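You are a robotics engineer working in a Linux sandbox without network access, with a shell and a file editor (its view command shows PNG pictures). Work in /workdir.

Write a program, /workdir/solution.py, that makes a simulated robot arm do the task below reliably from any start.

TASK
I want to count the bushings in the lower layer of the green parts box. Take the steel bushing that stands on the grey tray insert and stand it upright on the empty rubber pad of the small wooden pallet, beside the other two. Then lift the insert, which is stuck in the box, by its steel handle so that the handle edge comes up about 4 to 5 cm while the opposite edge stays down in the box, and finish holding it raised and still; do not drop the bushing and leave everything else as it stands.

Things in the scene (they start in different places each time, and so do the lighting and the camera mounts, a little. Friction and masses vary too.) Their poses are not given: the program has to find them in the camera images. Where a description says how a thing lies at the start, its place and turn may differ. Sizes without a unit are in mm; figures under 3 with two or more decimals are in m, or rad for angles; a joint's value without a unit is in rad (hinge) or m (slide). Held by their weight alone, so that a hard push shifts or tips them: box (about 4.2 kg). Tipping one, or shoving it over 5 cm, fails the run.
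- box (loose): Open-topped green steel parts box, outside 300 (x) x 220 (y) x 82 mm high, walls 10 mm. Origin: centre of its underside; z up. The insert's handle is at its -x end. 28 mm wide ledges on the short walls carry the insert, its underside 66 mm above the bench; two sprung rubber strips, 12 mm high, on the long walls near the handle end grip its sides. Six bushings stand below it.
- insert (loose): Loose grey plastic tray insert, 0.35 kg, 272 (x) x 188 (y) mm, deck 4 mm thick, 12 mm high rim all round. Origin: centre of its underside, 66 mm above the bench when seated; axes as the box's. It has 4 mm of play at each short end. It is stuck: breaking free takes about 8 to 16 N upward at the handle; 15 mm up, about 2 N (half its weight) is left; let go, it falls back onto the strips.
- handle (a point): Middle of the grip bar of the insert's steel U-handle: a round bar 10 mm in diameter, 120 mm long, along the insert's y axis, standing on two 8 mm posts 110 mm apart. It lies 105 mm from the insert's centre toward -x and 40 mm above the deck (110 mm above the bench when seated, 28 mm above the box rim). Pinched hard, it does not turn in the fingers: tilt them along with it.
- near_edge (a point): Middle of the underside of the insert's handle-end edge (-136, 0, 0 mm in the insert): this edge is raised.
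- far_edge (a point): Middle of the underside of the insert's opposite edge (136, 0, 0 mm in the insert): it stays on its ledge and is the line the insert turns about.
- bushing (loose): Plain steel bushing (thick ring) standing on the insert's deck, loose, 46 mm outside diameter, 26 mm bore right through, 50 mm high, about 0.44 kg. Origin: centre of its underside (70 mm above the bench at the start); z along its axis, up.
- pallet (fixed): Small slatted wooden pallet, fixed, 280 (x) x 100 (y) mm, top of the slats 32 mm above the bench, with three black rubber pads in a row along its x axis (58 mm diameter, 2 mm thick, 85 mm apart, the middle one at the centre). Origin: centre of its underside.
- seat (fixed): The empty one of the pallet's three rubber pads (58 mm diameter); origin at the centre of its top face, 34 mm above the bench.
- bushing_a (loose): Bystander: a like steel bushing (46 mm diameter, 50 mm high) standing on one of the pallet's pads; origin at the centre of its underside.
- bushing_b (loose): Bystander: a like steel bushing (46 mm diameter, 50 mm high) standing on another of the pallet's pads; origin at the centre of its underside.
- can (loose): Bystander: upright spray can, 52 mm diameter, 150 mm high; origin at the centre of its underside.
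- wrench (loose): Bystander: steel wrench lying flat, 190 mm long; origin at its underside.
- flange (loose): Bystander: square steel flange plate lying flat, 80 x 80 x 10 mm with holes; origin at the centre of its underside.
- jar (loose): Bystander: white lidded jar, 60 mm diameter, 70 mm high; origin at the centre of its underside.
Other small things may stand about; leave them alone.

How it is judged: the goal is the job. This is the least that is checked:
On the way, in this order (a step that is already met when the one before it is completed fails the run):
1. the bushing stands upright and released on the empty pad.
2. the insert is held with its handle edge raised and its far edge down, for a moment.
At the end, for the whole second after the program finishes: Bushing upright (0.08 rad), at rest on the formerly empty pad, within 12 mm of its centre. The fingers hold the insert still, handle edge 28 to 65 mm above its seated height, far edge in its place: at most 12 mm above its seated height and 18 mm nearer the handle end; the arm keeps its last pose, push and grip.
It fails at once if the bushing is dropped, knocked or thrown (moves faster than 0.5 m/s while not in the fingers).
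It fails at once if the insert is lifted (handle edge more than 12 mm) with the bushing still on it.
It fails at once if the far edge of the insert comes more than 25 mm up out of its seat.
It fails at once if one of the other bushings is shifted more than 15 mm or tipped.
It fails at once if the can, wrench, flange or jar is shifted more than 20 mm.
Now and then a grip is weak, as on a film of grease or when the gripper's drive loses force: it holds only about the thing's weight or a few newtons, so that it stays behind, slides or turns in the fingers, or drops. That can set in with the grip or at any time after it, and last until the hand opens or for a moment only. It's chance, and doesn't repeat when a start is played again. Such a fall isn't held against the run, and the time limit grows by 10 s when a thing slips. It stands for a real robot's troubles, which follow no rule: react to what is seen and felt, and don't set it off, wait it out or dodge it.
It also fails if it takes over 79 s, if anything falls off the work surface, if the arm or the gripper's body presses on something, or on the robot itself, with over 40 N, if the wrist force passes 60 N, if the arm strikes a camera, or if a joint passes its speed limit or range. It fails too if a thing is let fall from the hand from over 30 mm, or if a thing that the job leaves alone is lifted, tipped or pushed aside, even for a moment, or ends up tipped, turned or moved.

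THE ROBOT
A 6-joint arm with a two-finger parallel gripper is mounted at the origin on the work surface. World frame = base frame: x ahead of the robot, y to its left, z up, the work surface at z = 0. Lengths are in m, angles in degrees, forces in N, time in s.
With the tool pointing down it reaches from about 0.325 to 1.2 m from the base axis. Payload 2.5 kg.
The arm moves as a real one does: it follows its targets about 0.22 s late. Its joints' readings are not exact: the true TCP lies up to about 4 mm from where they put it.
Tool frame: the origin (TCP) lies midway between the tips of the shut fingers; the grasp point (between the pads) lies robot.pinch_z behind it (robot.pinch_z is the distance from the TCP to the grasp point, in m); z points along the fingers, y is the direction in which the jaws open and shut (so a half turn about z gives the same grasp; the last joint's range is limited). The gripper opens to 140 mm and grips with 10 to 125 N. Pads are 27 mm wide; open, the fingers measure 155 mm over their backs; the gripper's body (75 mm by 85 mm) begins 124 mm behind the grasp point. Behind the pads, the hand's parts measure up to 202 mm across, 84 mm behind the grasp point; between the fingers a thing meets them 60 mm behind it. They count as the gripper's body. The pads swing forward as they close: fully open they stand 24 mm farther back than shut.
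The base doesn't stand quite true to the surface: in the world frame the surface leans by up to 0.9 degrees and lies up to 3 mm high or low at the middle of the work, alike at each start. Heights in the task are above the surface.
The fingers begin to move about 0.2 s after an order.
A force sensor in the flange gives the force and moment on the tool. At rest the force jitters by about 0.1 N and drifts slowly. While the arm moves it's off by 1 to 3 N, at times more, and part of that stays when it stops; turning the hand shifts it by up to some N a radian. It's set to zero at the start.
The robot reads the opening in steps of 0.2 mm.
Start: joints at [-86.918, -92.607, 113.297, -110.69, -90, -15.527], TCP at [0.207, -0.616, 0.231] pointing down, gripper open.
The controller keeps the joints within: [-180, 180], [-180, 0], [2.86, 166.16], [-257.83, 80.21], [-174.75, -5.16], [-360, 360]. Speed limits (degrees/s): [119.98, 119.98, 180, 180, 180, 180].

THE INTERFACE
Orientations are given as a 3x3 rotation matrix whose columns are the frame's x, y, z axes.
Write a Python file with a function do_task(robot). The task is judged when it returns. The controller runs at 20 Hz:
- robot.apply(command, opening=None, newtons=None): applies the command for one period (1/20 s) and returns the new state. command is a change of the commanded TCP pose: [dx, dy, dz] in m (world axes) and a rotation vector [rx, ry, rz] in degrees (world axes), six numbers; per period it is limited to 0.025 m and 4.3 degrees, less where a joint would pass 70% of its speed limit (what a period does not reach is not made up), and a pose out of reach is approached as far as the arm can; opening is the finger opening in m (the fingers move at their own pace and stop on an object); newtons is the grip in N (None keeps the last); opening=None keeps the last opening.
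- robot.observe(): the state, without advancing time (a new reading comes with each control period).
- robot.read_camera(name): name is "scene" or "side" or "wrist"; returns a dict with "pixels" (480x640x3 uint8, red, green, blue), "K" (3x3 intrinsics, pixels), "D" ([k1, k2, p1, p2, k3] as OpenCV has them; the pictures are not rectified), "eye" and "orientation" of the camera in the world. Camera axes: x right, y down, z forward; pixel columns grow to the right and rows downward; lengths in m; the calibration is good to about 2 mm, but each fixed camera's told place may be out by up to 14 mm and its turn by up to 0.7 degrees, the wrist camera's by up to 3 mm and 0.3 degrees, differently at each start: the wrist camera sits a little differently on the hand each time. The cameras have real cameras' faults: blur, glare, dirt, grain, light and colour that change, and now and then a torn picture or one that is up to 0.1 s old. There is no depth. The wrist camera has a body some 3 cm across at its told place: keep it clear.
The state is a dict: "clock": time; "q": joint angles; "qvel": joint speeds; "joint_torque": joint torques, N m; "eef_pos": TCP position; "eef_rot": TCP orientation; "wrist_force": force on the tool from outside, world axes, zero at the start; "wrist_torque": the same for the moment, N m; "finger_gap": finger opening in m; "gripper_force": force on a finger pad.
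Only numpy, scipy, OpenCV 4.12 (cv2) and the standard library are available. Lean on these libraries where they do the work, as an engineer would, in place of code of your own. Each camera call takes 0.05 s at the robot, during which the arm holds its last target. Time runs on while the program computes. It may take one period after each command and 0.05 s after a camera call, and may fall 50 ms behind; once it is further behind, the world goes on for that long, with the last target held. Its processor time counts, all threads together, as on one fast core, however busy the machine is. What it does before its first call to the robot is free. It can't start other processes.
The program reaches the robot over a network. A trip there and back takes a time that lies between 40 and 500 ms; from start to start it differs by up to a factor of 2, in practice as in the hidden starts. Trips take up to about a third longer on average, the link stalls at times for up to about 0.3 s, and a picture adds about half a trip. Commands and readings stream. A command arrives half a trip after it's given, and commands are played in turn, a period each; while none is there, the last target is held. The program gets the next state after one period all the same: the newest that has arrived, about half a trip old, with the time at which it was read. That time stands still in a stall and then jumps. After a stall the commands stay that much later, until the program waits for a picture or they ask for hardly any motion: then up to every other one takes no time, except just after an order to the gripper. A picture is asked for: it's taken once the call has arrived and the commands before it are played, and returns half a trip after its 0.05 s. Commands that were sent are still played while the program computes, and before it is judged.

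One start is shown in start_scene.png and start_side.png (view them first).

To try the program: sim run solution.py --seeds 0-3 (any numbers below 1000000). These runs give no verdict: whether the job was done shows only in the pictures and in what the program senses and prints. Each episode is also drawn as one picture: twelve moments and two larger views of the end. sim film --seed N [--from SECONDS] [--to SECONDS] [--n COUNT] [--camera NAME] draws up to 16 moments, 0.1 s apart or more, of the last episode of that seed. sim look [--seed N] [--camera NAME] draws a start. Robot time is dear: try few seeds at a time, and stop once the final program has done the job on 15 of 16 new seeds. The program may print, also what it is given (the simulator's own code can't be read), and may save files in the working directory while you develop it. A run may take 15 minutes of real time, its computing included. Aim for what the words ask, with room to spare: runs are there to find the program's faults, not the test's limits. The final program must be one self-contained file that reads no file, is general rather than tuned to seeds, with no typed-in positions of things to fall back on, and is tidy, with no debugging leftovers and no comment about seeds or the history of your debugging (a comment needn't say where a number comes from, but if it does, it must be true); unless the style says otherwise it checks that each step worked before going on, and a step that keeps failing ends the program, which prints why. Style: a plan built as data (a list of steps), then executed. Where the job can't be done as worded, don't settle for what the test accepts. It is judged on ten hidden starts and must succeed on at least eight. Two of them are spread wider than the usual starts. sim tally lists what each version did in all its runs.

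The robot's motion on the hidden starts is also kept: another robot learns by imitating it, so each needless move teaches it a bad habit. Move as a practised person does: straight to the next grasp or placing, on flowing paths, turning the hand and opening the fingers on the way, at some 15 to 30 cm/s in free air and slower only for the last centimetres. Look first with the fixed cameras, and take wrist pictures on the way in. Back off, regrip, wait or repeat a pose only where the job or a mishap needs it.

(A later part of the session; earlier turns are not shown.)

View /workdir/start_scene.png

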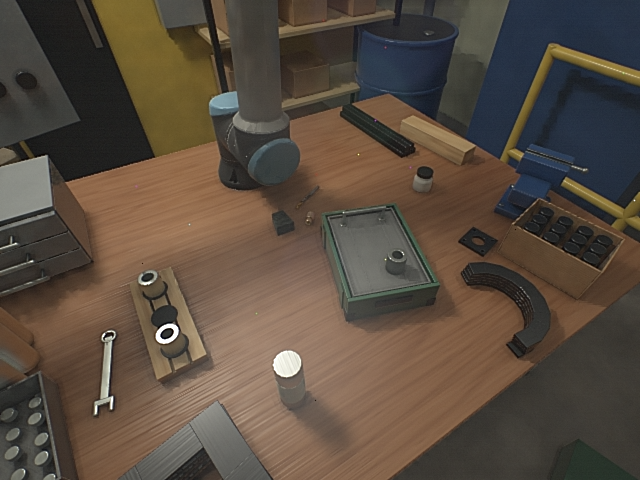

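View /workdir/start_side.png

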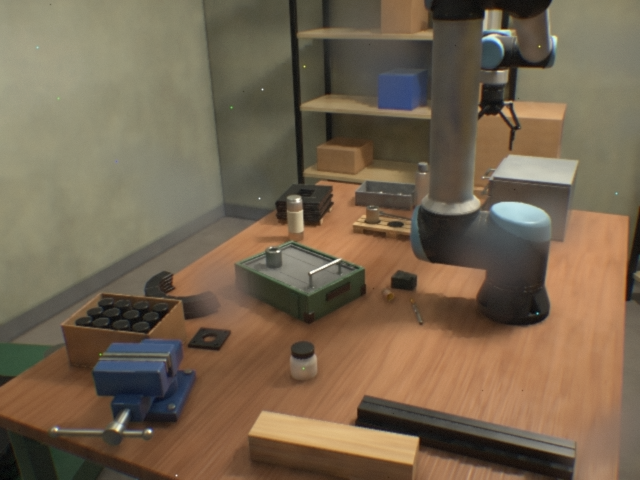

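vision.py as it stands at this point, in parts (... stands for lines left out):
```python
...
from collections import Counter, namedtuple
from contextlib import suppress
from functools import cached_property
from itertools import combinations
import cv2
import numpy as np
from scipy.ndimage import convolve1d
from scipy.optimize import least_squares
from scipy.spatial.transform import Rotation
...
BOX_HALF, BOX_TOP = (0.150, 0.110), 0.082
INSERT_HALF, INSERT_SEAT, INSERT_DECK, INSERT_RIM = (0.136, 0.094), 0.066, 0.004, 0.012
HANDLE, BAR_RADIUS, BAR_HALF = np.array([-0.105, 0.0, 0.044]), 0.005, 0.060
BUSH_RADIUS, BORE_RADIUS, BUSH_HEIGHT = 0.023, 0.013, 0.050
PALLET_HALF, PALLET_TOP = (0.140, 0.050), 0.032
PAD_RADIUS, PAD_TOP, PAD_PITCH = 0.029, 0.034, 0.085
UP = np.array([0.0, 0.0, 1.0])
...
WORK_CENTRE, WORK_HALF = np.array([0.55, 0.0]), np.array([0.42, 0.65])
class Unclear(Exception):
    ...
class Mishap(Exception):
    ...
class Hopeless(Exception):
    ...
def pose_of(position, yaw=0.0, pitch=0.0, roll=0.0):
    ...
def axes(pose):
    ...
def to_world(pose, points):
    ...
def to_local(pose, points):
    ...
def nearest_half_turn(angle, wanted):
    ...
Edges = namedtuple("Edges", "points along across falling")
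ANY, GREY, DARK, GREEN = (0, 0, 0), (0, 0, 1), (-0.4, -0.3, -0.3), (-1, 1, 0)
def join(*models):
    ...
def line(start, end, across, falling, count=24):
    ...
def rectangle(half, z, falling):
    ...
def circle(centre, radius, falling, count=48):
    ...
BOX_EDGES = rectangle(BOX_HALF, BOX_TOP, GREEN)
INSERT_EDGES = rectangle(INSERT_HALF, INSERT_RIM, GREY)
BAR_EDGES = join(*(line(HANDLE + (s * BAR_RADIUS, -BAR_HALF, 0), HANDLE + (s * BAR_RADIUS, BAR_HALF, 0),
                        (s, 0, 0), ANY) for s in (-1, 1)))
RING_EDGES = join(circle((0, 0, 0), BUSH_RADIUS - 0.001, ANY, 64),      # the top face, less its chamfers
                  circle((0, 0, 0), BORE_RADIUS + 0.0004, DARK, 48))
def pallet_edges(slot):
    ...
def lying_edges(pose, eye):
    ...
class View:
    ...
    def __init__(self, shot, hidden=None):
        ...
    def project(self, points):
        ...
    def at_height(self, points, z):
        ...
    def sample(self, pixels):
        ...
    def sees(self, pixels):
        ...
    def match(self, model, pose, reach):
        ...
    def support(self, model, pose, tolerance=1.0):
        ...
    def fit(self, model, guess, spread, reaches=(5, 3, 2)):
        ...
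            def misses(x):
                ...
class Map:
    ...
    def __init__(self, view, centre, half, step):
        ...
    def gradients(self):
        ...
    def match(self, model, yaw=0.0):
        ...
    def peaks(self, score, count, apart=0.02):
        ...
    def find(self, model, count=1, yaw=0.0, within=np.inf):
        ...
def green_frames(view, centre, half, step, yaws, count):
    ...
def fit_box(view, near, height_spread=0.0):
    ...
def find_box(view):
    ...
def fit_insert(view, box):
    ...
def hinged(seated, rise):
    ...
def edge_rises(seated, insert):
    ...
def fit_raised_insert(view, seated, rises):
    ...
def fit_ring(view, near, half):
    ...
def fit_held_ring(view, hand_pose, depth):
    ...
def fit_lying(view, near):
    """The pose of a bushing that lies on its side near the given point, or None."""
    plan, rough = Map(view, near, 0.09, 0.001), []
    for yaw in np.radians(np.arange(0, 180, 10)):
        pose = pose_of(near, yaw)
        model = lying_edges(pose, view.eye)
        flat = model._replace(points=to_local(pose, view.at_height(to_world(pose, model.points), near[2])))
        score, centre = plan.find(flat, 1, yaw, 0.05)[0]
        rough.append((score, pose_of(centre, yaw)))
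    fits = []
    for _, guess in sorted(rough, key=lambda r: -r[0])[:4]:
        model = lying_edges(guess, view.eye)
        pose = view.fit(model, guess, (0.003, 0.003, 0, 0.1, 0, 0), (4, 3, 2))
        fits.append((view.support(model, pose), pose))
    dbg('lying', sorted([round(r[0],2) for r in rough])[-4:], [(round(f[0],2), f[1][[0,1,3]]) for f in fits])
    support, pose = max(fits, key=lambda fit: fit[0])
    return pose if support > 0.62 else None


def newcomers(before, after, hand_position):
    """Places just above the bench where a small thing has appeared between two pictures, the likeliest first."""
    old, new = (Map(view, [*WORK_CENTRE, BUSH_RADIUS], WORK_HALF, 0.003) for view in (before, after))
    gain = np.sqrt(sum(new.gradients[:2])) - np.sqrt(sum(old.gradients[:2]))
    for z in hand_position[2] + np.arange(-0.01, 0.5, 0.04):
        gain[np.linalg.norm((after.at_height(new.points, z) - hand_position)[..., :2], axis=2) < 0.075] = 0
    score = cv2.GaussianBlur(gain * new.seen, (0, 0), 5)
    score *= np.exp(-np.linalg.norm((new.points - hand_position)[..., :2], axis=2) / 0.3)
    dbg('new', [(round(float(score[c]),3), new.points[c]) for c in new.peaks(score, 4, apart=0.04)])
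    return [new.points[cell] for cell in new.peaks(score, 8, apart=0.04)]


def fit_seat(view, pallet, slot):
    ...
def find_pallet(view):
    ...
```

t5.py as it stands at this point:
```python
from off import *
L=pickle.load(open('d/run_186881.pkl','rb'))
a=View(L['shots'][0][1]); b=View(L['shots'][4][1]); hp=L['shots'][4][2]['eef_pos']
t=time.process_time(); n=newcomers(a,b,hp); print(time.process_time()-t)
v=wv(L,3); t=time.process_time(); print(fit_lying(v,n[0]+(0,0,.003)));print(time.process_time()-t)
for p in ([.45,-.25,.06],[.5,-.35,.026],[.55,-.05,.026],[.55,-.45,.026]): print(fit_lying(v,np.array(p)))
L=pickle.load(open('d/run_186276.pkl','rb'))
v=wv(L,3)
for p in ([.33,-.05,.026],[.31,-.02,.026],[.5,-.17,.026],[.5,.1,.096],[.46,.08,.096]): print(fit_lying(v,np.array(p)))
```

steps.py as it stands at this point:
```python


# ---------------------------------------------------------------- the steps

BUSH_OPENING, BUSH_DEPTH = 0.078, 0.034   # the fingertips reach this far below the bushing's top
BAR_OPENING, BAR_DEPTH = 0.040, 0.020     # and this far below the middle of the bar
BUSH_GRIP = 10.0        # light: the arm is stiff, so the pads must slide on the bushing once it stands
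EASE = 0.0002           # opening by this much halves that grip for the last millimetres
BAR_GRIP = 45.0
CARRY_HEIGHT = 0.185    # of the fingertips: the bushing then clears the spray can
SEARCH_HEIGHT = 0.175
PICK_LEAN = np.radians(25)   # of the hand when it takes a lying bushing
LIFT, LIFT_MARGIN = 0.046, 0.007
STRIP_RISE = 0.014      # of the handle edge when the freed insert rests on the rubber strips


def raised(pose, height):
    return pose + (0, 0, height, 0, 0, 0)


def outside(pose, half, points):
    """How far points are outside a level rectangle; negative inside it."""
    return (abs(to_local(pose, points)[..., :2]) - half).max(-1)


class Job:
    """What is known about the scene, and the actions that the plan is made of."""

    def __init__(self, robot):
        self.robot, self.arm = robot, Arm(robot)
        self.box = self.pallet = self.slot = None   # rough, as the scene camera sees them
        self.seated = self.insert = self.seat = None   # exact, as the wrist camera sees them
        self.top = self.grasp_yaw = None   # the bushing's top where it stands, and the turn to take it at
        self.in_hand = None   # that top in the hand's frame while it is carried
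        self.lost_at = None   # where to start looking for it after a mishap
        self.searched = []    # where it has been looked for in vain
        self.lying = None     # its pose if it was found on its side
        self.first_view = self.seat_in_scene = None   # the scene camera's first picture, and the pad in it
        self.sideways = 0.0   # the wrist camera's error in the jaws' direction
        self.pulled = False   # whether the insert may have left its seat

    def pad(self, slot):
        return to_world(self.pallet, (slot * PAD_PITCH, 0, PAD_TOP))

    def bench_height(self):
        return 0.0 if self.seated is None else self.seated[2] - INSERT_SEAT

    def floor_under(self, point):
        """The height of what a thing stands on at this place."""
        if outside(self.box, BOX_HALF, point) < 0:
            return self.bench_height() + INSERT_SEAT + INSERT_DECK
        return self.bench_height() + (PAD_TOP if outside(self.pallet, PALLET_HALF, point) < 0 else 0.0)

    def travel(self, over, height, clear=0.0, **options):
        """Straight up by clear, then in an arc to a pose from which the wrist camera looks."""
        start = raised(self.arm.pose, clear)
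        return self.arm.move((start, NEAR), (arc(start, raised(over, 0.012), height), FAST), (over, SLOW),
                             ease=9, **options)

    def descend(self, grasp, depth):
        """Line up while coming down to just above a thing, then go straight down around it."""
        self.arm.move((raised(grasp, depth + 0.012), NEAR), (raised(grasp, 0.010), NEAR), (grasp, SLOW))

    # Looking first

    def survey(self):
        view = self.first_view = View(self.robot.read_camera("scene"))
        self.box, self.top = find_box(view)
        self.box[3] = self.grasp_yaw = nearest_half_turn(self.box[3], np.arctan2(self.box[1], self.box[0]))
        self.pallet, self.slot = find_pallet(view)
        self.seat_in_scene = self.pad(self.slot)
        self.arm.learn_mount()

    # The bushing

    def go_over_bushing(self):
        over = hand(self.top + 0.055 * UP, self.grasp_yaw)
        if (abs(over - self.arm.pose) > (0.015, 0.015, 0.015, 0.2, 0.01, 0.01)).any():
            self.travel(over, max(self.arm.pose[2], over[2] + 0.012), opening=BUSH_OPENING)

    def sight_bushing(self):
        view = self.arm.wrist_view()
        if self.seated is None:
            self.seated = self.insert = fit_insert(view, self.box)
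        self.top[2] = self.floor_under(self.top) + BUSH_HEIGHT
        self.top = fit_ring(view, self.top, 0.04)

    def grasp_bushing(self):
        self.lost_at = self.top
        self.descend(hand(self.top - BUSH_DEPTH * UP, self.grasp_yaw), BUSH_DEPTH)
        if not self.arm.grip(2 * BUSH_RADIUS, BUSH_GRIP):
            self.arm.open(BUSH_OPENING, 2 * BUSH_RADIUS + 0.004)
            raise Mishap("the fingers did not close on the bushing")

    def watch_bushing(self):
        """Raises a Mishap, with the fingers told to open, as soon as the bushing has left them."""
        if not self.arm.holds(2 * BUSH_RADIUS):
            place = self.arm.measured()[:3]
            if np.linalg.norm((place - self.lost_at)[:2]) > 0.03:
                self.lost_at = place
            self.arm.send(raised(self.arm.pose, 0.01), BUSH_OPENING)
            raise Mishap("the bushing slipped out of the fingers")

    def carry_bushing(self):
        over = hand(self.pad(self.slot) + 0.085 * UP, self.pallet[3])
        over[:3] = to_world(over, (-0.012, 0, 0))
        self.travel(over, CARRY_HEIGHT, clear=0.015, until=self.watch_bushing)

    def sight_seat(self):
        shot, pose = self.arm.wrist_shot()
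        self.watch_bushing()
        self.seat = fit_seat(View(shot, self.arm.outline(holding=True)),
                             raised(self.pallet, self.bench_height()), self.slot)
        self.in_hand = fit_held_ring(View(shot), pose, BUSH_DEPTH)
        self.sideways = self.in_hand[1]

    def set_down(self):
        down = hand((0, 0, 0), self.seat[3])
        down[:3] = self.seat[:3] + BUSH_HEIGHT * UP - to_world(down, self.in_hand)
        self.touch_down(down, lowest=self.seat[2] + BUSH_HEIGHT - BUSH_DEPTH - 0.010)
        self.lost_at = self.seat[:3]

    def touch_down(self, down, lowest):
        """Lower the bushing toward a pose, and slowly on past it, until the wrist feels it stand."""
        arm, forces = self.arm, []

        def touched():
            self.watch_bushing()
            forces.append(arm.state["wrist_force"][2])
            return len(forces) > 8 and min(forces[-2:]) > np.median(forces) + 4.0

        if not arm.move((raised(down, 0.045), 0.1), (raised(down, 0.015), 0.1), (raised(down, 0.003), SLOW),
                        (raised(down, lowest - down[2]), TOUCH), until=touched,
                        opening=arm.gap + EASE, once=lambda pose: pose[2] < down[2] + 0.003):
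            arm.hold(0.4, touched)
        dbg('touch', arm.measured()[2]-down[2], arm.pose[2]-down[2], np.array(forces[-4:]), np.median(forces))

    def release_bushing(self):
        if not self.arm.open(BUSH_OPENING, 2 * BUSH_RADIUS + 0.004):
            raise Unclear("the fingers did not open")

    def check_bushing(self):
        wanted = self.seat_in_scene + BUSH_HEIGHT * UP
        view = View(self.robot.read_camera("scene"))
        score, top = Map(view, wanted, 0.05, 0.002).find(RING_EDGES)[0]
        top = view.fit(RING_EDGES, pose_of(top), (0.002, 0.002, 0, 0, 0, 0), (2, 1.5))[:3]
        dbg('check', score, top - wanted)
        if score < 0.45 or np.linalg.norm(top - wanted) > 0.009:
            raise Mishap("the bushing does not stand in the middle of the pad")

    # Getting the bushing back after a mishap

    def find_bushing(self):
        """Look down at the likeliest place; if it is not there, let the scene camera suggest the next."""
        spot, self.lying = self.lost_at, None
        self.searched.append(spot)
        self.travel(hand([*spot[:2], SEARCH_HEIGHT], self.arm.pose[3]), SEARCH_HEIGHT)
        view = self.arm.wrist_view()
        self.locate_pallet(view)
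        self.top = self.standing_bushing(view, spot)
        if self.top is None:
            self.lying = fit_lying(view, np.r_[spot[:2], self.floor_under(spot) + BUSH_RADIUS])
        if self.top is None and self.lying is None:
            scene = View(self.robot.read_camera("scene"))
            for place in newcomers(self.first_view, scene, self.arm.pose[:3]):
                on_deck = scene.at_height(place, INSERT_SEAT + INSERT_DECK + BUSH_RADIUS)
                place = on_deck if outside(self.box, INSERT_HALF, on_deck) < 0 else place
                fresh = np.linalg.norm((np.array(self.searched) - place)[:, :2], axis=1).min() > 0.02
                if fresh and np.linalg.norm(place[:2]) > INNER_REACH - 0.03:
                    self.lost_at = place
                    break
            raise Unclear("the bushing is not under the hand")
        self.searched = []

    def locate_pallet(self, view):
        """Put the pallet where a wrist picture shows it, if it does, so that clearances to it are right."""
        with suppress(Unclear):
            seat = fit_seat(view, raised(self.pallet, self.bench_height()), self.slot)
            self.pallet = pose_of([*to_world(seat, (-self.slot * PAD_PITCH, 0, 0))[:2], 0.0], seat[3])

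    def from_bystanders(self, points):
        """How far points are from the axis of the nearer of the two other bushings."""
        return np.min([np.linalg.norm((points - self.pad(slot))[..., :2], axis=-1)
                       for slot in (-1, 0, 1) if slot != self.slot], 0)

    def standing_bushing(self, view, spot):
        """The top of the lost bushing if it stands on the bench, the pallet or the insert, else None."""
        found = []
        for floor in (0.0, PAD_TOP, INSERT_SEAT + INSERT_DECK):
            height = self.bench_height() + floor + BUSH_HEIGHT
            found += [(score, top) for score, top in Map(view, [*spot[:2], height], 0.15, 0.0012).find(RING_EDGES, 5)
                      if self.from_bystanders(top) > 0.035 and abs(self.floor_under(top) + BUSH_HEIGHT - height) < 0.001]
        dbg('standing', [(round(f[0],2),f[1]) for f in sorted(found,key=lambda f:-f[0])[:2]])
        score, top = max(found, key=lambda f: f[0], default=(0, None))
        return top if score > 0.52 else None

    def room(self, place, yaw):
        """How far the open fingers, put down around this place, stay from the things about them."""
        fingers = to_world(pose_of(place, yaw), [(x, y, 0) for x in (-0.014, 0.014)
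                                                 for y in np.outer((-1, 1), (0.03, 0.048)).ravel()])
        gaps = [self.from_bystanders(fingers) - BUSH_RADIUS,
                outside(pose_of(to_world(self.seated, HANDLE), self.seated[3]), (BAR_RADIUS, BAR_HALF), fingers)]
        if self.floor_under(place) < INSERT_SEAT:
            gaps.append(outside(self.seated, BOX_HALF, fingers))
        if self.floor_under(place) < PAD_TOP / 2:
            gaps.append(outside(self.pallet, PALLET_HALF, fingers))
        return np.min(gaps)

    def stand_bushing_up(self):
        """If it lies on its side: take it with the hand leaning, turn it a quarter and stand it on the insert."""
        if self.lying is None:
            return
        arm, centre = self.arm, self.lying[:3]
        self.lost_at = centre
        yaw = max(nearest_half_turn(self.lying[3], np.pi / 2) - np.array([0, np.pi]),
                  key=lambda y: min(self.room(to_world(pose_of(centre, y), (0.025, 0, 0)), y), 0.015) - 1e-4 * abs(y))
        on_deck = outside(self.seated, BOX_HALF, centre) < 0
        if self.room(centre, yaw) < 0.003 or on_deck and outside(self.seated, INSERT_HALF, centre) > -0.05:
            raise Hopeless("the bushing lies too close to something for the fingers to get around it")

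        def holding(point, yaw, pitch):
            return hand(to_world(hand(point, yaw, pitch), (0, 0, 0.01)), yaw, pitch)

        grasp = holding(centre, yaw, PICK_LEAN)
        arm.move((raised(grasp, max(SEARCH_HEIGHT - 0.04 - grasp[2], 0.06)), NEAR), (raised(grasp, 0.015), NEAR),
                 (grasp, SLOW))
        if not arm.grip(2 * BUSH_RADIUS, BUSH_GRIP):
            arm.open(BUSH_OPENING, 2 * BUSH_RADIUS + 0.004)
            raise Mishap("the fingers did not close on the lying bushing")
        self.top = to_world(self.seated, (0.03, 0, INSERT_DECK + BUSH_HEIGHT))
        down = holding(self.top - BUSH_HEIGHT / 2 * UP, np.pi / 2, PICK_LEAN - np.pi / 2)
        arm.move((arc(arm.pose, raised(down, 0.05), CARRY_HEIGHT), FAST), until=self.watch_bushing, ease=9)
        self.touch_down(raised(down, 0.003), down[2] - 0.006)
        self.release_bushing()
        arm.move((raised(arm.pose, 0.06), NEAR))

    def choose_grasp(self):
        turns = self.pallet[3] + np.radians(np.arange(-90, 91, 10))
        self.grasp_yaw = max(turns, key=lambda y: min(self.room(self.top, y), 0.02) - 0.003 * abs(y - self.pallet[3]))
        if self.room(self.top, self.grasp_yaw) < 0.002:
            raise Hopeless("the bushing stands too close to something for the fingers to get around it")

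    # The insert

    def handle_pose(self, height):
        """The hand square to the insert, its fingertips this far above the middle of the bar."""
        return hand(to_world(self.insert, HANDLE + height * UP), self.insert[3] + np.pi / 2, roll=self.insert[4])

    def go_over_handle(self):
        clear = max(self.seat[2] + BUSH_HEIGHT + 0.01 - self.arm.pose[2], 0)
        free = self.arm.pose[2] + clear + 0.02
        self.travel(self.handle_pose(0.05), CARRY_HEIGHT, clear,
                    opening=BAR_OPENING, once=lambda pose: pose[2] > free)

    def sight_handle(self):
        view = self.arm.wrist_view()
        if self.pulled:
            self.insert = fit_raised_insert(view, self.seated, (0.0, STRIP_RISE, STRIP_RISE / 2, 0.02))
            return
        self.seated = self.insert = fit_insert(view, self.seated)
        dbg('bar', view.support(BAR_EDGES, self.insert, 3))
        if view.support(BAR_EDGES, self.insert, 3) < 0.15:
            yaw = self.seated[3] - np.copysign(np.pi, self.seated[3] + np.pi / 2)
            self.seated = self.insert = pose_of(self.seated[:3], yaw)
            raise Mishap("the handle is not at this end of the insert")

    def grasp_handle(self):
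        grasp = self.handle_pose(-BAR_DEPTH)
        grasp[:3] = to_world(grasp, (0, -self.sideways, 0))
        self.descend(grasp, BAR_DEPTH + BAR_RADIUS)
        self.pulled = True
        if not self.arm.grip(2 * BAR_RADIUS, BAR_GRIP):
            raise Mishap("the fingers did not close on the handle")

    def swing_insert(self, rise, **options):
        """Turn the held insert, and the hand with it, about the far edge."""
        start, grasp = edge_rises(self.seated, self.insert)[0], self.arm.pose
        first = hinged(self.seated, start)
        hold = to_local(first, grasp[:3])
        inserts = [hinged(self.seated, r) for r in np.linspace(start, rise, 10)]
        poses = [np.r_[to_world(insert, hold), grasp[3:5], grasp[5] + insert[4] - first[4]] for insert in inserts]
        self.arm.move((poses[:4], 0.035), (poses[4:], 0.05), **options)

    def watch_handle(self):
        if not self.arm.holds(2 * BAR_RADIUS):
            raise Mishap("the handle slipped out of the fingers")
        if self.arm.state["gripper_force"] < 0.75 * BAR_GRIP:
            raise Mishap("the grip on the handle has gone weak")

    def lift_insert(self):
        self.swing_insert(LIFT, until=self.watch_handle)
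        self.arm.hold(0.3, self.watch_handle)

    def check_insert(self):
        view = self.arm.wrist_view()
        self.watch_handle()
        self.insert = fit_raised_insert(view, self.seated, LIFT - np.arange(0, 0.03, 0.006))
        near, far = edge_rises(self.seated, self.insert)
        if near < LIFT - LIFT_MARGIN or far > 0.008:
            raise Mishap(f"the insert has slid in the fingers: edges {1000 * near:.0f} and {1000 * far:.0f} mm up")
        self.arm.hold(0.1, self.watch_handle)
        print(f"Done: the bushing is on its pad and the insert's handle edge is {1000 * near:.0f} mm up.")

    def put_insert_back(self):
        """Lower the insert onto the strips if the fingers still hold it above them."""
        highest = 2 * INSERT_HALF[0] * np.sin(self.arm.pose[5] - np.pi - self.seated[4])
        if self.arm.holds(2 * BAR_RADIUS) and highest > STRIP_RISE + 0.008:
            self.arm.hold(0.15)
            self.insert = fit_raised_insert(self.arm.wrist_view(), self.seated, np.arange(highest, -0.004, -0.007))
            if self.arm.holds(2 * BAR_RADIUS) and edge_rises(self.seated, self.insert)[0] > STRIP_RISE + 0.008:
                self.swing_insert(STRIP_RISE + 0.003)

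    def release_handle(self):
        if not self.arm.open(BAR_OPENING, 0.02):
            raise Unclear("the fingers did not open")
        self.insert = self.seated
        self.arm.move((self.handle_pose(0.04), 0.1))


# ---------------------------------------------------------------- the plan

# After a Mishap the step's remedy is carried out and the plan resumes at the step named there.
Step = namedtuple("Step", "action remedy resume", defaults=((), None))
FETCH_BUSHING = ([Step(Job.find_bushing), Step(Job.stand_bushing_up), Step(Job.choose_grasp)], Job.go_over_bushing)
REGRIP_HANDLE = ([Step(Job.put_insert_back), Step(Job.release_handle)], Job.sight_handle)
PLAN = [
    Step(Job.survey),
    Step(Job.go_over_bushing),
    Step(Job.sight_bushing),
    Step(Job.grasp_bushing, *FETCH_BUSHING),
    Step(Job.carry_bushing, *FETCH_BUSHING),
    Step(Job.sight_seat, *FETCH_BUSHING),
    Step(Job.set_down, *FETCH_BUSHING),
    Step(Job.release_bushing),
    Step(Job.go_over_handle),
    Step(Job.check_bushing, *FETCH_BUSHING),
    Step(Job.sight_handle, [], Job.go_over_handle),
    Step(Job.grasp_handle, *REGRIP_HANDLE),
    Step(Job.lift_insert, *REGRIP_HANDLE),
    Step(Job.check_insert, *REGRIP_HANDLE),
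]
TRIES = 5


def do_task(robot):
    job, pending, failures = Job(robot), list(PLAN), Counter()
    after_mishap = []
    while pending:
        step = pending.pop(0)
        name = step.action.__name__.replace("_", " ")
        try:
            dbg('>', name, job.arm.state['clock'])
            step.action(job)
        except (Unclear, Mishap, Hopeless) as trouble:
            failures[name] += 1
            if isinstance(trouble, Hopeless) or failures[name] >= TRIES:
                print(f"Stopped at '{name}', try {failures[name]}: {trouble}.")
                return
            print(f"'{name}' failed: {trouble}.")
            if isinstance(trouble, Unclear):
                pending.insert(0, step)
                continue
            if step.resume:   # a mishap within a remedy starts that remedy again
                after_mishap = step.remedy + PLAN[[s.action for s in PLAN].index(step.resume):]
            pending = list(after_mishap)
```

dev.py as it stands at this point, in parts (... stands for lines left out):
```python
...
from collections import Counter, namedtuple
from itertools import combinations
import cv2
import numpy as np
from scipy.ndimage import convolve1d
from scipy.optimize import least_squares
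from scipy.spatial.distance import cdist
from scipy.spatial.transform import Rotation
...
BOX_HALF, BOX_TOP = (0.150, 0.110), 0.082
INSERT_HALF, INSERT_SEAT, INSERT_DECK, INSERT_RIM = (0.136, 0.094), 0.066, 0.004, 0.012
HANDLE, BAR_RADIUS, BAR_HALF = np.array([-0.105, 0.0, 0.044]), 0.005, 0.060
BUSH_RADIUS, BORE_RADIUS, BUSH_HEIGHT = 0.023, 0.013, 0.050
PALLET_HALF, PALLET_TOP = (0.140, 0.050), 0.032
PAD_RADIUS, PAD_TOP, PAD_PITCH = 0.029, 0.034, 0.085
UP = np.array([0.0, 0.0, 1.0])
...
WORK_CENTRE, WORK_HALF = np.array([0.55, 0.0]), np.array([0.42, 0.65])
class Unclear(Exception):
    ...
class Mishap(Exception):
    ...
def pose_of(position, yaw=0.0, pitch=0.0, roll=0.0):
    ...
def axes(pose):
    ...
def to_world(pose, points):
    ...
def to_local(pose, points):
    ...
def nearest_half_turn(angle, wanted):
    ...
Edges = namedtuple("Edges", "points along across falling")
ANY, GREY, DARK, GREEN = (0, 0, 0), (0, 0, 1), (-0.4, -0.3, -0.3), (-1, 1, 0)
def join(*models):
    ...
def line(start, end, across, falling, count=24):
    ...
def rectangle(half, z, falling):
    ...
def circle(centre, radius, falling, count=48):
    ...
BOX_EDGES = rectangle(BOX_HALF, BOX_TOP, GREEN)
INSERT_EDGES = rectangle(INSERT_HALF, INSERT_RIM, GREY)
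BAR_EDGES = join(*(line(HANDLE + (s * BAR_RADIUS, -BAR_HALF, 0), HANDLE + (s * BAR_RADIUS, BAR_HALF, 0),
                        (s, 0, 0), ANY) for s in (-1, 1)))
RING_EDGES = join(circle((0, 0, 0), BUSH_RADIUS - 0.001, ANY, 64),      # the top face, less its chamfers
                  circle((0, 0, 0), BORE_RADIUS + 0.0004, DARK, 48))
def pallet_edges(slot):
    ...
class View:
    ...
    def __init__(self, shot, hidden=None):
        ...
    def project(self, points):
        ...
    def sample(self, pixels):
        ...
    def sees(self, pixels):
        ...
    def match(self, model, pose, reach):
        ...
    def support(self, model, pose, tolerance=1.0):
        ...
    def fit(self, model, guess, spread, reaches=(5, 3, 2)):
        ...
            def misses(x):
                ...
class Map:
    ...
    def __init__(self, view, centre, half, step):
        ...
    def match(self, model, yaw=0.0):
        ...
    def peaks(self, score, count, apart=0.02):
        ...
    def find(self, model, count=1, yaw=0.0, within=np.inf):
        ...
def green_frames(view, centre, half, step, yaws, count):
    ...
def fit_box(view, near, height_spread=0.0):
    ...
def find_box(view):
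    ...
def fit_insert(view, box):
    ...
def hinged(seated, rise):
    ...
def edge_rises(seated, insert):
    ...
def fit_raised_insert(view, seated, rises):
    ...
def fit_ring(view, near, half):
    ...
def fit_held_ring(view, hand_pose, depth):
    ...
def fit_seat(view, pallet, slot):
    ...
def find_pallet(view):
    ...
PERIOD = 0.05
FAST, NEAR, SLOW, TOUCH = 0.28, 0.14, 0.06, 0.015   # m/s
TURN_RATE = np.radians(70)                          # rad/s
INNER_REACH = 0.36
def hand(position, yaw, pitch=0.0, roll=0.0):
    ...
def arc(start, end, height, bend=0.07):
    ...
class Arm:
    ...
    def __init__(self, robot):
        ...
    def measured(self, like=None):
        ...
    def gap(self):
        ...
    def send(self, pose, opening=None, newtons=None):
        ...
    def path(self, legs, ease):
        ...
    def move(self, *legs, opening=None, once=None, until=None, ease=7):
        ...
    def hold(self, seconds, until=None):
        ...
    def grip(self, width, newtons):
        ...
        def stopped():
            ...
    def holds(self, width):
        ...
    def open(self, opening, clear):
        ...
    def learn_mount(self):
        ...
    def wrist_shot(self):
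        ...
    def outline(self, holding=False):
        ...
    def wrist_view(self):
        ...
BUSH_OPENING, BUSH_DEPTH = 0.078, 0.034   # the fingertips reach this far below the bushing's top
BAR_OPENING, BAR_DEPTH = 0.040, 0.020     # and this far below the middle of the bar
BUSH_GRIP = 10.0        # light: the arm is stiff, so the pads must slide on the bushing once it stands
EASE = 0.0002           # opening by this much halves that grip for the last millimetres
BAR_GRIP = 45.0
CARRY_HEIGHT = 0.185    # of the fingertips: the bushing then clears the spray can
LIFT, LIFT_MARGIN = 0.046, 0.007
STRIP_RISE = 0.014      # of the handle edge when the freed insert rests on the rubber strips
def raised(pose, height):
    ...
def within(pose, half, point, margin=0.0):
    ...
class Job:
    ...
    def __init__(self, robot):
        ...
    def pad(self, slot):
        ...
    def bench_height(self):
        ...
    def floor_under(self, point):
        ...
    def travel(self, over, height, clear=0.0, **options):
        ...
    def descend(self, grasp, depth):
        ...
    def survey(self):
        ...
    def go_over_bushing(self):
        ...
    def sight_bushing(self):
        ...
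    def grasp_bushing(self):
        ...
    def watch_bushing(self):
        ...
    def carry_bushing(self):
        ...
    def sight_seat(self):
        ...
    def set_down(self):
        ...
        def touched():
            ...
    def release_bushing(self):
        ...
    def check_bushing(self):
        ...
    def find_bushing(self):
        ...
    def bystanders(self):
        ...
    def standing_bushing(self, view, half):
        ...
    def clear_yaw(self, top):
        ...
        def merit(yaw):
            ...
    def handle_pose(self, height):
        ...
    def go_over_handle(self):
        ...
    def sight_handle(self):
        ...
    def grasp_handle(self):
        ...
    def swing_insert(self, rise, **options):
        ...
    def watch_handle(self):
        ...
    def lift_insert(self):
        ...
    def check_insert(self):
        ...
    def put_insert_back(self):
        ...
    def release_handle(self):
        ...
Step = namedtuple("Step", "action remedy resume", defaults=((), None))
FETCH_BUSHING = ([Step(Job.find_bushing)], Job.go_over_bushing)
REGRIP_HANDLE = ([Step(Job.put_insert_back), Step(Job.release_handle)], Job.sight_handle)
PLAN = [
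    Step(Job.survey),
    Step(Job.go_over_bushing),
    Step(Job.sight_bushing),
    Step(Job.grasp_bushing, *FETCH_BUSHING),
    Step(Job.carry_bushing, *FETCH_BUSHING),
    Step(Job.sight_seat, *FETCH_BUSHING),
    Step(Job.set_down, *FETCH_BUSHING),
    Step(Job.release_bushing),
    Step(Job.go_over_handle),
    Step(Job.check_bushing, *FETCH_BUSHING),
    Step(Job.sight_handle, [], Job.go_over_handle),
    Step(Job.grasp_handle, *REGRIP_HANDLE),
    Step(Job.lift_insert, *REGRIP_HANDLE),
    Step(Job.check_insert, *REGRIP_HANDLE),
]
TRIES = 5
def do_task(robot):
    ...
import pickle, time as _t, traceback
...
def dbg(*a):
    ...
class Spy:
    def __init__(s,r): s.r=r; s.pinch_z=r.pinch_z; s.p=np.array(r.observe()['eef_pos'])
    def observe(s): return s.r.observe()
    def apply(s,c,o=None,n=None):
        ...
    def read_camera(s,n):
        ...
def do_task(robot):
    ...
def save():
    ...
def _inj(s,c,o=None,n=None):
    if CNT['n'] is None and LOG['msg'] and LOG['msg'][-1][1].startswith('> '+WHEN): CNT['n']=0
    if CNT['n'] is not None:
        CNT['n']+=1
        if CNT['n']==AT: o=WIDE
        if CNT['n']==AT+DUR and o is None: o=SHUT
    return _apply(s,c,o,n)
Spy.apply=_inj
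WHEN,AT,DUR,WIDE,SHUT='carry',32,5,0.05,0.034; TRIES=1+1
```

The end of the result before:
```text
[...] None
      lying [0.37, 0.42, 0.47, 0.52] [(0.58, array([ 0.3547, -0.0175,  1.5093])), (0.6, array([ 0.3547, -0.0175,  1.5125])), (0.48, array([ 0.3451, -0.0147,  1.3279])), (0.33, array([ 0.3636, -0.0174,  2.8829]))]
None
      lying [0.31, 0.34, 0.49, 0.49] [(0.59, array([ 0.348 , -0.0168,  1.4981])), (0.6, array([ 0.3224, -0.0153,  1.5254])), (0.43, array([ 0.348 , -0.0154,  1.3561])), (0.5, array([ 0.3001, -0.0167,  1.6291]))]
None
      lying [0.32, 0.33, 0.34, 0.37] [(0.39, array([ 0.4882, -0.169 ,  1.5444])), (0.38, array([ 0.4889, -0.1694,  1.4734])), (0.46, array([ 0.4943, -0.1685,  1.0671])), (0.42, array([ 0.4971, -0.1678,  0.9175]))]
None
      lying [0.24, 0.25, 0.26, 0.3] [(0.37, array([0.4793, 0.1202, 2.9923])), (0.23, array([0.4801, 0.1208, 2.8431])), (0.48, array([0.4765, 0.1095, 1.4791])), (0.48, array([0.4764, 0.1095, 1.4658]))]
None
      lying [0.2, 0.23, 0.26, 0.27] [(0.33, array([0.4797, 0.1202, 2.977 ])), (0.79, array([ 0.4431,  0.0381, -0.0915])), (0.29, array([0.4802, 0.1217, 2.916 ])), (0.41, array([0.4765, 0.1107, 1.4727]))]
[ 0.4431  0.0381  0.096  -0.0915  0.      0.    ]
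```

```bash
cd /workdir; python3 - <<'E'
s=open('vision.py').read()
a=s.index("    fits = []\n    for _, guess in sorted(rough"); b=s.index("def newcomers")
s=s[:a]+'''    along, angle = np.meshgrid(np.linspace(-0.018, 0.018, 8), np.radians(np.linspace(-60, 60, 16)))
    skin = np.dstack([along, BUSH_RADIUS * np.sin(angle), BUSH_RADIUS * np.cos(angle)])
    fits = []
    for _, guess in sorted(rough, key=lambda r: -r[0])[:4]:
        model = lying_edges(guess, view.eye)
        pose = view.fit(model, guess, (0.003, 0.003, 0, 0.1, 0, 0), (4, 3, 2))
        colours = np.log(view.sample(view.project(to_world(pose, skin))) + view.floor)
        bands = colours.mean(1, keepdims=True)   # round steel is shaded in bands along its axis
        banded = bands.std(0).mean() > max(0.08, 2.5 * (colours - bands).std())
        dbg('lying', pose[[0,1,3]], view.support(model, pose, 1.5), bands.std(0).mean(), (colours - bands).std())
        if banded and (bands[..., 1] - bands[..., 0]).max() < 0.15:
            fits.append((view.support(model, pose, 1.5), pose))
    support, pose = max(fits, key=lambda fit: fit[0], default=(0, None))
    return pose if support > 0.6 else None


'''+s[b:]
open('vision.py','w').write(s)
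E
cat >> t5.py <<'E'
L=pickle.load(open('d/run_186881.pkl','rb'));v=wv(L,3);p=fit_lying(v,n[0]+(0,0,.003))
im=cv2.resize(L['shots'][3][1]['pixels'],None,fx=6,fy=6,interpolation=cv2.INTER_CUBIC)
for q in v.project(to_world(p,lying_edges(p,v.eye).points)): cv2.circle(im,tuple(((q+.5)*6).astype(int)),2,(0,255,0),-1)
cv2.imwrite('o.png',im[1100:1650,900:1550,::-1])
E
python3 t5.py
```

View /workdir/o.png

```text
      new [(0.894, array([ 0.475, -0.153,  0.023])), (0.544, array([ 0.436, -0.27 ,  0.023])), (0.44, array([ 0.337, -0.039,  0.023])), (0.413, array([0.424, 0.012, 0.023]))]
0.49062388199999996
      lying [ 0.474  -0.1356  1.5954] 0.6950009943618162 0.24451451 0.023289245
      lying [ 0.4774 -0.1362  1.4833] 0.49644993758201844 0.2543945 0.05050218
      lying [ 0.4741 -0.1357  1.6022] 0.6918577451461244 0.24432947 0.025786085
      lying [ 0.5134 -0.1443 -0.0082] 0.37272158144505435 0.025497517 0.06887515
[ 0.474  -0.1356  0.026   1.5954  0.      0.    ]
0.6156629139999996
      lying [ 0.499  -0.2451  1.2679] 0.47884355614102686 0.074509904 0.098373264
      lying [ 0.4946 -0.2451  1.4254] 0.43927578255580263 0.087029725 0.117860764
      lying [ 0.4433 -0.258   1.4362] 0.5936168694695089 0.12588625 0.1631391
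      lying [ 0.452  -0.2558  0.1336] 0.6404599530976819 0.14769287 0.18966526
None
      lying [ 0.4959 -0.3278  1.5812] 0.6893535452262745 0.036401536 0.029086558
      lying [ 0.5187 -0.3259  1.7006] 0.6002937199593904 0.053536296 0.03171318
      lying [ 0.5151 -0.3285  0.194 ] 0.5027633098311398 0.018620297 0.038022015
      lying [ 0.516  -0.3292  0.0082] 0.44982227278600534 0.012529999 0.048961252
None
      lying [ 0.5655 -0.043  -0.0843] 0.6638080250594585 0.17831087 0.050429814
      lying [ 0.5134 -0.0491  1.5751] 0.5443598912069835 0.02569885 0.083614804
      lying [ 0.5656 -0.0431  3.0528] 0.6601721680373819 0.17844622 0.04948168
      lying [ 0.5154 -0.0495  1.5056] 0.5072808716552909 0.024040155 0.0817691
[ 0.5655 -0.043   0.026  -0.0843  0.      0.    ]
      lying [ 0.5562 -0.4053  1.7247] 0.4771023996796983 0.027065998 0.043297328
      lying [ 0.5538 -0.4067  1.8584] 0.36689506340014244 0.02412889 0.042470835
      lying [ 0.5136 -0.4257  1.5706] 0.4373644500150005 0.0332485 0.02490402
      lying [ 0.5897 -0.4158  0.4669] 0.4637360611530598 0.19718635 0.09378877
None
      lying [ 0.3547 -0.0175  1.5093] 0.644011820265295 0.24408282 0.044574596
      lying [ 0.3547 -0.0175  1.5125] 0.6472395225143489 0.24418254 0.04452
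      lying [ 0.3451 -0.0147  1.3279] 0.6139136561543154 0.25282082 0.111056805
      lying [ 0.3636 -0.0174  2.8829] 0.3968833057284722 0.08825505 0.29788393
[ 0.3547 -0.0175  0.026   1.5125  0.      0.    ]
      lying [ 0.348  -0.0168  1.4981] 0.6492227835793545 0.27732262 0.04697388
      lying [ 0.3224 -0.0153  1.5254] 0.64453609356255 0.20310675 0.059246037
      lying [ 0.348  -0.0154  1.3561] 0.4742669291003759 0.2606893 0.10399491
      lying [ 0.3001 -0.0167  1.6291] 0.5942597357691449 0.02834276 0.092753135
[ 0.348  -0.0168  0.026   1.4981  0.      0.    ]
      lying [ 0.4882 -0.169   1.5444] 0.46181084797049327 0.13004185 0.21748142
      lying [ 0.4889 -0.1694  1.4734] 0.3836280915293382 0.12731677 0.22268952
      lying [ 0.4943 -0.1685  1.0671] 0.5404563333549913 0.12572028 0.23570706
      lying [ 0.4971 -0.1678  0.9175] 0.5833759361062932 0.115617186 0.25591892
None
      lying [0.4793 0.1202 2.9923] 0.4870566774623324 0.06527447 0.071334384
      lying [0.4801 0.1208 2.8431] 0.34368854218890516 0.05171223 0.073912606
      lying [0.4765 0.1095 1.4791] 0.5547128306509312 0.046043187 0.03567588
      lying [0.4764 0.1095 1.4658] 0.5441769931623788 0.04895231 0.036131036
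None
      lying [0.4797 0.1202 2.977 ] 0.46470955600987374 0.06395333 0.066090405
      lying [ 0.4431  0.0381 -0.0915] 0.8106007928477432 0.20488684 0.25189185
      lying [0.4802 0.1217 2.916 ] 0.36431758852694296 0.052962136 0.08018207
      lying [0.4765 0.1107 1.4727] 0.5137555311928401 0.05051471 0.038671862
None
      lying [ 0.474  -0.1356  1.5954] 0.6950009943618162 0.24451451 0.023289245
      lying [ 0.4774 -0.1362  1.4833] 0.49644993758201844 0.2543945 0.05050218
      lying [ 0.4741 -0.1357  1.6022] 0.6918577451461244 0.24432947 0.025786085
      lying [ 0.5134 -0.1443 -0.0082] 0.37272158144505435 0.025497517 0.06887515
```

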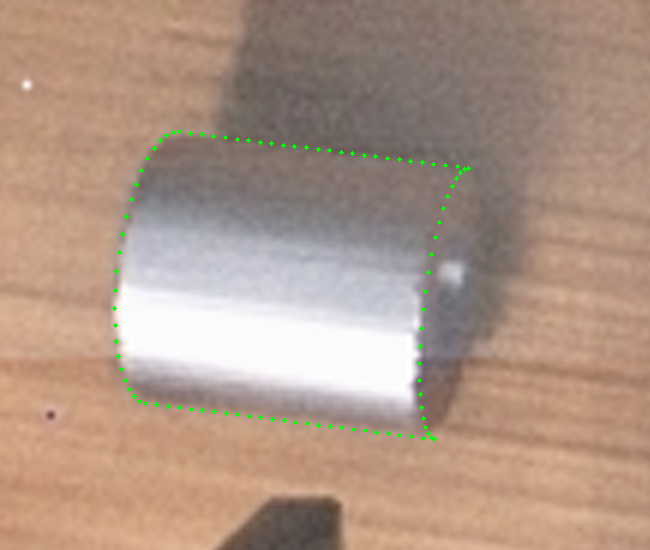

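```bash
cd /workdir; python3 - <<'E'
s=open('vision.py').read()
s=s.replace("max(0.08, 2.5 * (colours - bands).std())","max(0.08, 4 * (colours - bands).std())")
s=s.replace("if banded and (bands[..., 1] - bands[..., 0]).max() < 0.15:","if banded and bands.mean(2).max() > np.median(plan.image) - 0.2:").replace("return pose if support > 0.6 else None","return pose if support > 0.5 else None")
open('vision.py','w').write(s)
s=open('steps.py').read()
a=s.index('        spot, self.lying = self.lost_at, None'); b=s.index('    def locate_pallet')
s=s[:a]+'''        spot, self.lying = self.lost_at, None
        self.travel(hand([*spot[:2], SEARCH_HEIGHT], self.arm.pose[3]), SEARCH_HEIGHT, opening=BUSH_OPENING)
        view = self.arm.wrist_view()
        self.locate_pallet(view)
        self.top = self.standing_bushing(view, spot)
        if self.top is None and self.suggested:
            self.lying = fit_lying(view, np.r_[spot[:2], self.floor_under(spot) + BUSH_RADIUS])
        if self.top is None and self.lying is None:
            self.suggest_place()
            raise Unclear("the bushing is not under the hand")
        self.suggested = []

    def suggest_place(self):
        scene = View(self.robot.read_camera("scene"))
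        for place in newcomers(self.first_view, scene, self.arm.pose[:3]):
            on_deck = scene.at_height(place, INSERT_SEAT + INSERT_DECK + BUSH_RADIUS)
            place = on_deck if outside(self.box, INSERT_HALF, on_deck) < 0 else place
            fresh = all(np.linalg.norm(place - tried) > 0.03 for tried in self.suggested)
            if fresh and np.linalg.norm(place[:2]) > INNER_REACH - 0.03:
                self.lost_at = place
                self.suggested.append(place)
                return

'''+s[b:]
s=s.replace("self.searched = []    # where it has been looked for in vain","self.suggested = []   # the places that the scene camera has suggested in that search")
open('steps.py','w').write(s)
E
inj(){ (cat vision.py arm.py steps.py harness.py inject.py; echo "WHEN,AT,DUR,WIDE,SHUT=$2") > dev.py; sim run dev.py --seeds $1 | cut -c1-200; }
inj 6 "'carry',18,5,0.05,0.034"; inj 6 "'carry',32,5,0.05,0.034"
```

```text
seed 6: ran (40.85 s, 0.7 s of it while the program computed)
  peaks (forces smoothed over 0.04 s; joint_speed as a share of its limit): {'wrist_N': 19.9, 'joint_speed': 0.59}
  printed:
    d/run_190073.pkl
    > survey 0.0
    > go over bushing 0.0
    > sight bushing 4.408
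    insert [ 0.5632  0.1082  0.069  -0.0913 -0.0025  0.0002] [ 0.5636  0.1084  0.0683 -0.0904  0.      0.    ] 0.968
    ring 0.927 [ 0.001 -0.002  0.   ]
    > grasp bushing 5.017
    > carry bushing 6.833
    'carry bushing' failed: the bushing slipped out of the fingers.
    > find bushing 8.483
    seat 0.638 [ 0.4915 -0.2458  0.037   0.1434  0.      0.    ] [-0.0047  0.0002  0.    ] 0.857
    standing [(0.24, array([ 0.5378, -0.0403,  0.053 ])), (0.22, array([ 0.5006, -0.0367,  0.053 ]))]
    new [(0.851, array([ 0.499, -0.051,  0.023])), (0.074, array([ 0.277, -0.051,  0.023])), (0.051, array([ 0.685, -0.018,  0.023])), (0.049, array([0.277, 0.234, 0.023]))]
    'find bushing' failed: the bushing is not under the hand.
    > find bushing 10.0
    seat 0.655 [ 0.4914 -0.246   0.037   0.143   0.      0.    ] [-0.0001 -0.0002  0.    ] 0.88
    standing [(0.21, array([ 0.5086, -0.0366,  0.053 ])), (0.19, array([ 0.5446, -0.0438,  0.053 ]))]
    lying [ 0.5117 -0.0481  1.5352] 0.571 0.196 0.028
    lying [ 0.5118 -0.0481  1.5336] 0.581 0.196 0.028
    lying [ 0.489  -0.0476  1.5798] 0.666 0.166 0.032
    lying [ 0.5393 -0.0502  0.0078] 0.463 0.038 0.083
    > stand bushing up 11.658
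    touch -0.004 -0.009 [-5.7758 -5.9427  0.7699 16.6647] -5.596
    > choose grasp 22.017
    > go over bushing 22.017
    > sight bushing 24.167
    ring 0.925 [-0.001  0.004  0.   ]
    > grasp bushing 24.567
    > carry bushing 26.317
    > sight seat 28.667
    seat 0.455 [ 0.4914 -0.2478  0.037   0.136   0.      0.    ] [ 0.     -0.0018  0.    ] 0.763
    held [0.6564 0.6421 0.4508 0.2935 0.219 ]
    held [ 0.0001  0.001  -0.034 ]
    > set down 29.092
    touch -0.002 -0.01 [-3.6765 -3.6395 15.5968 15.5968] -3.402
    > release bushing 30.842
    > go over handle 31.5
    > check bushing 34.058
    check 0.762 [0.     0.0001 0.    ]
    > sight handle 34.058
    insert [ 0.5645  0.1067  0.0696 -0.0889 -0.0006  0.0035] [ 0.5645  0.1069  0.0689 -0.0883  0.      0.    ] 1.0
    bar 0.625
    > grasp handle 34.9
    > lift insert 36.508
    > check insert 38.05
    raised 0.046 0.816 [ 0.0446 -0.0007]
    raised 0.04 0.866 [ 0.044  -0.0002]
    raised 0.034 0.783 [ 0.044  -0.0002]
    raised 0.028 0.766 [ 0.0438 -0.0001]
    raised 0.022 0.533 [0.0189 0.0001]
    Done: the bushing is on its pad and the insert's handle edge is 44 mm up.
seed 6 drawn, picture: /workdir/pics/film_38_6.png
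1 run
seed 6: ran (41.53 s, 0.65 s of it while the program computed)
  peaks (forces smoothed over 0.04 s; joint_speed as a share of its limit): {'wrist_N': 22.6, 'joint_speed': 0.59}
  printed:
    d/run_191862.pkl
    > survey 0.0
    > go over bushing 0.0
    > sight bushing 4.408
    insert [ 0.5632  0.1082  0.069  -0.0913 -0.0025  0.0002] [ 0.5636  0.1084  0.0683 -0.0904  0.      0.    ] 0.968
    ring 0.927 [ 0.001 -0.002  0.   ]
    > grasp bushing 5.017
    > carry bushing 6.842
    'carry bushing' failed: the bushing slipped out of the fingers.
    > find bushing 9.183
    seat 0.574 [ 0.4915 -0.2474  0.037   0.1369  0.      0.    ] [-0.0046 -0.0014  0.    ] 0.838
    standing [(0.33, array([ 0.5381, -0.2433,  0.087 ])), (0.3, array([ 0.5417, -0.2697,  0.087 ]))]
    new [(0.817, array([ 0.472, -0.153,  0.023])), (0.485, array([ 0.34 , -0.039,  0.023])), (0.399, array([0.43 , 0.009, 0.023])), (0.395, array([ 0.457, -0.267,  0.023]))]
    'find bushing' failed: the bushing is not under the hand.
    > find bushing 10.475
    seat 0.556 [ 0.4913 -0.2471  0.037   0.1441  0.      0.    ] [-0.0003  0.0004  0.    ] 0.833
    standing [(0.32, array([ 0.5356, -0.2334,  0.087 ])), (0.28, array([ 0.5008, -0.2358,  0.087 ]))]
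    lying [ 0.4791 -0.1359  1.6278] 0.651 0.213 0.026
    lying [ 0.4785 -0.1364  1.5753] 0.573 0.207 0.02
    lying [ 0.4549 -0.137   1.6501] 0.603 0.141 0.019
    lying [ 0.5039 -0.139   3.0206] 0.479 0.019 0.122
    > stand bushing up 12.225
    touch -0.005 -0.009 [-6.3227 -6.0011  6.6849 20.3579] -5.799
    > choose grasp 22.617
    > go over bushing 22.617
    > sight bushing 24.775
    ring 0.931 [-0.001  0.004  0.   ]
    > grasp bushing 25.167
    > carry bushing 26.975
    > sight seat 29.367
    seat 0.456 [ 0.4916 -0.2478  0.037   0.1366  0.      0.    ] [ 0.0003 -0.0008  0.    ] 0.78
    held [0.6401 0.6244 0.4494 0.3022 0.2214]
    held [ 0.0005  0.0001 -0.034 ]
    > set down 29.767
    touch -0.003 -0.01 [-3.5731 -3.3318 14.4255 14.683 ] -3.229
    > release bushing 31.575
    > go over handle 32.133
    > check bushing 34.683
    check 0.769 [-0.0005 -0.0007  0.    ]
    > sight handle 34.683
    insert [ 0.5646  0.1067  0.0695 -0.0886 -0.0002  0.0026] [ 0.5645  0.107   0.0687 -0.0882  0.      0.    ] 1.0
    bar 0.604
    > grasp handle 35.508
    > lift insert 37.15
    > check insert 38.708
    raised 0.046 0.888 [ 0.0454 -0.0005]
    raised 0.04 0.87 [ 0.0451 -0.0004]
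    raised 0.034 0.88 [ 0.0453 -0.0006]
    raised 0.028 0.853 [ 0.0448 -0.0003]
    raised 0.022 0.495 [ 0.0192 -0.0003]
    Done: the bushing is on its pad and the insert's handle edge is 45 mm up.
seed 6 drawn, picture: /workdir/pics/film_39_6.png
1 run
```

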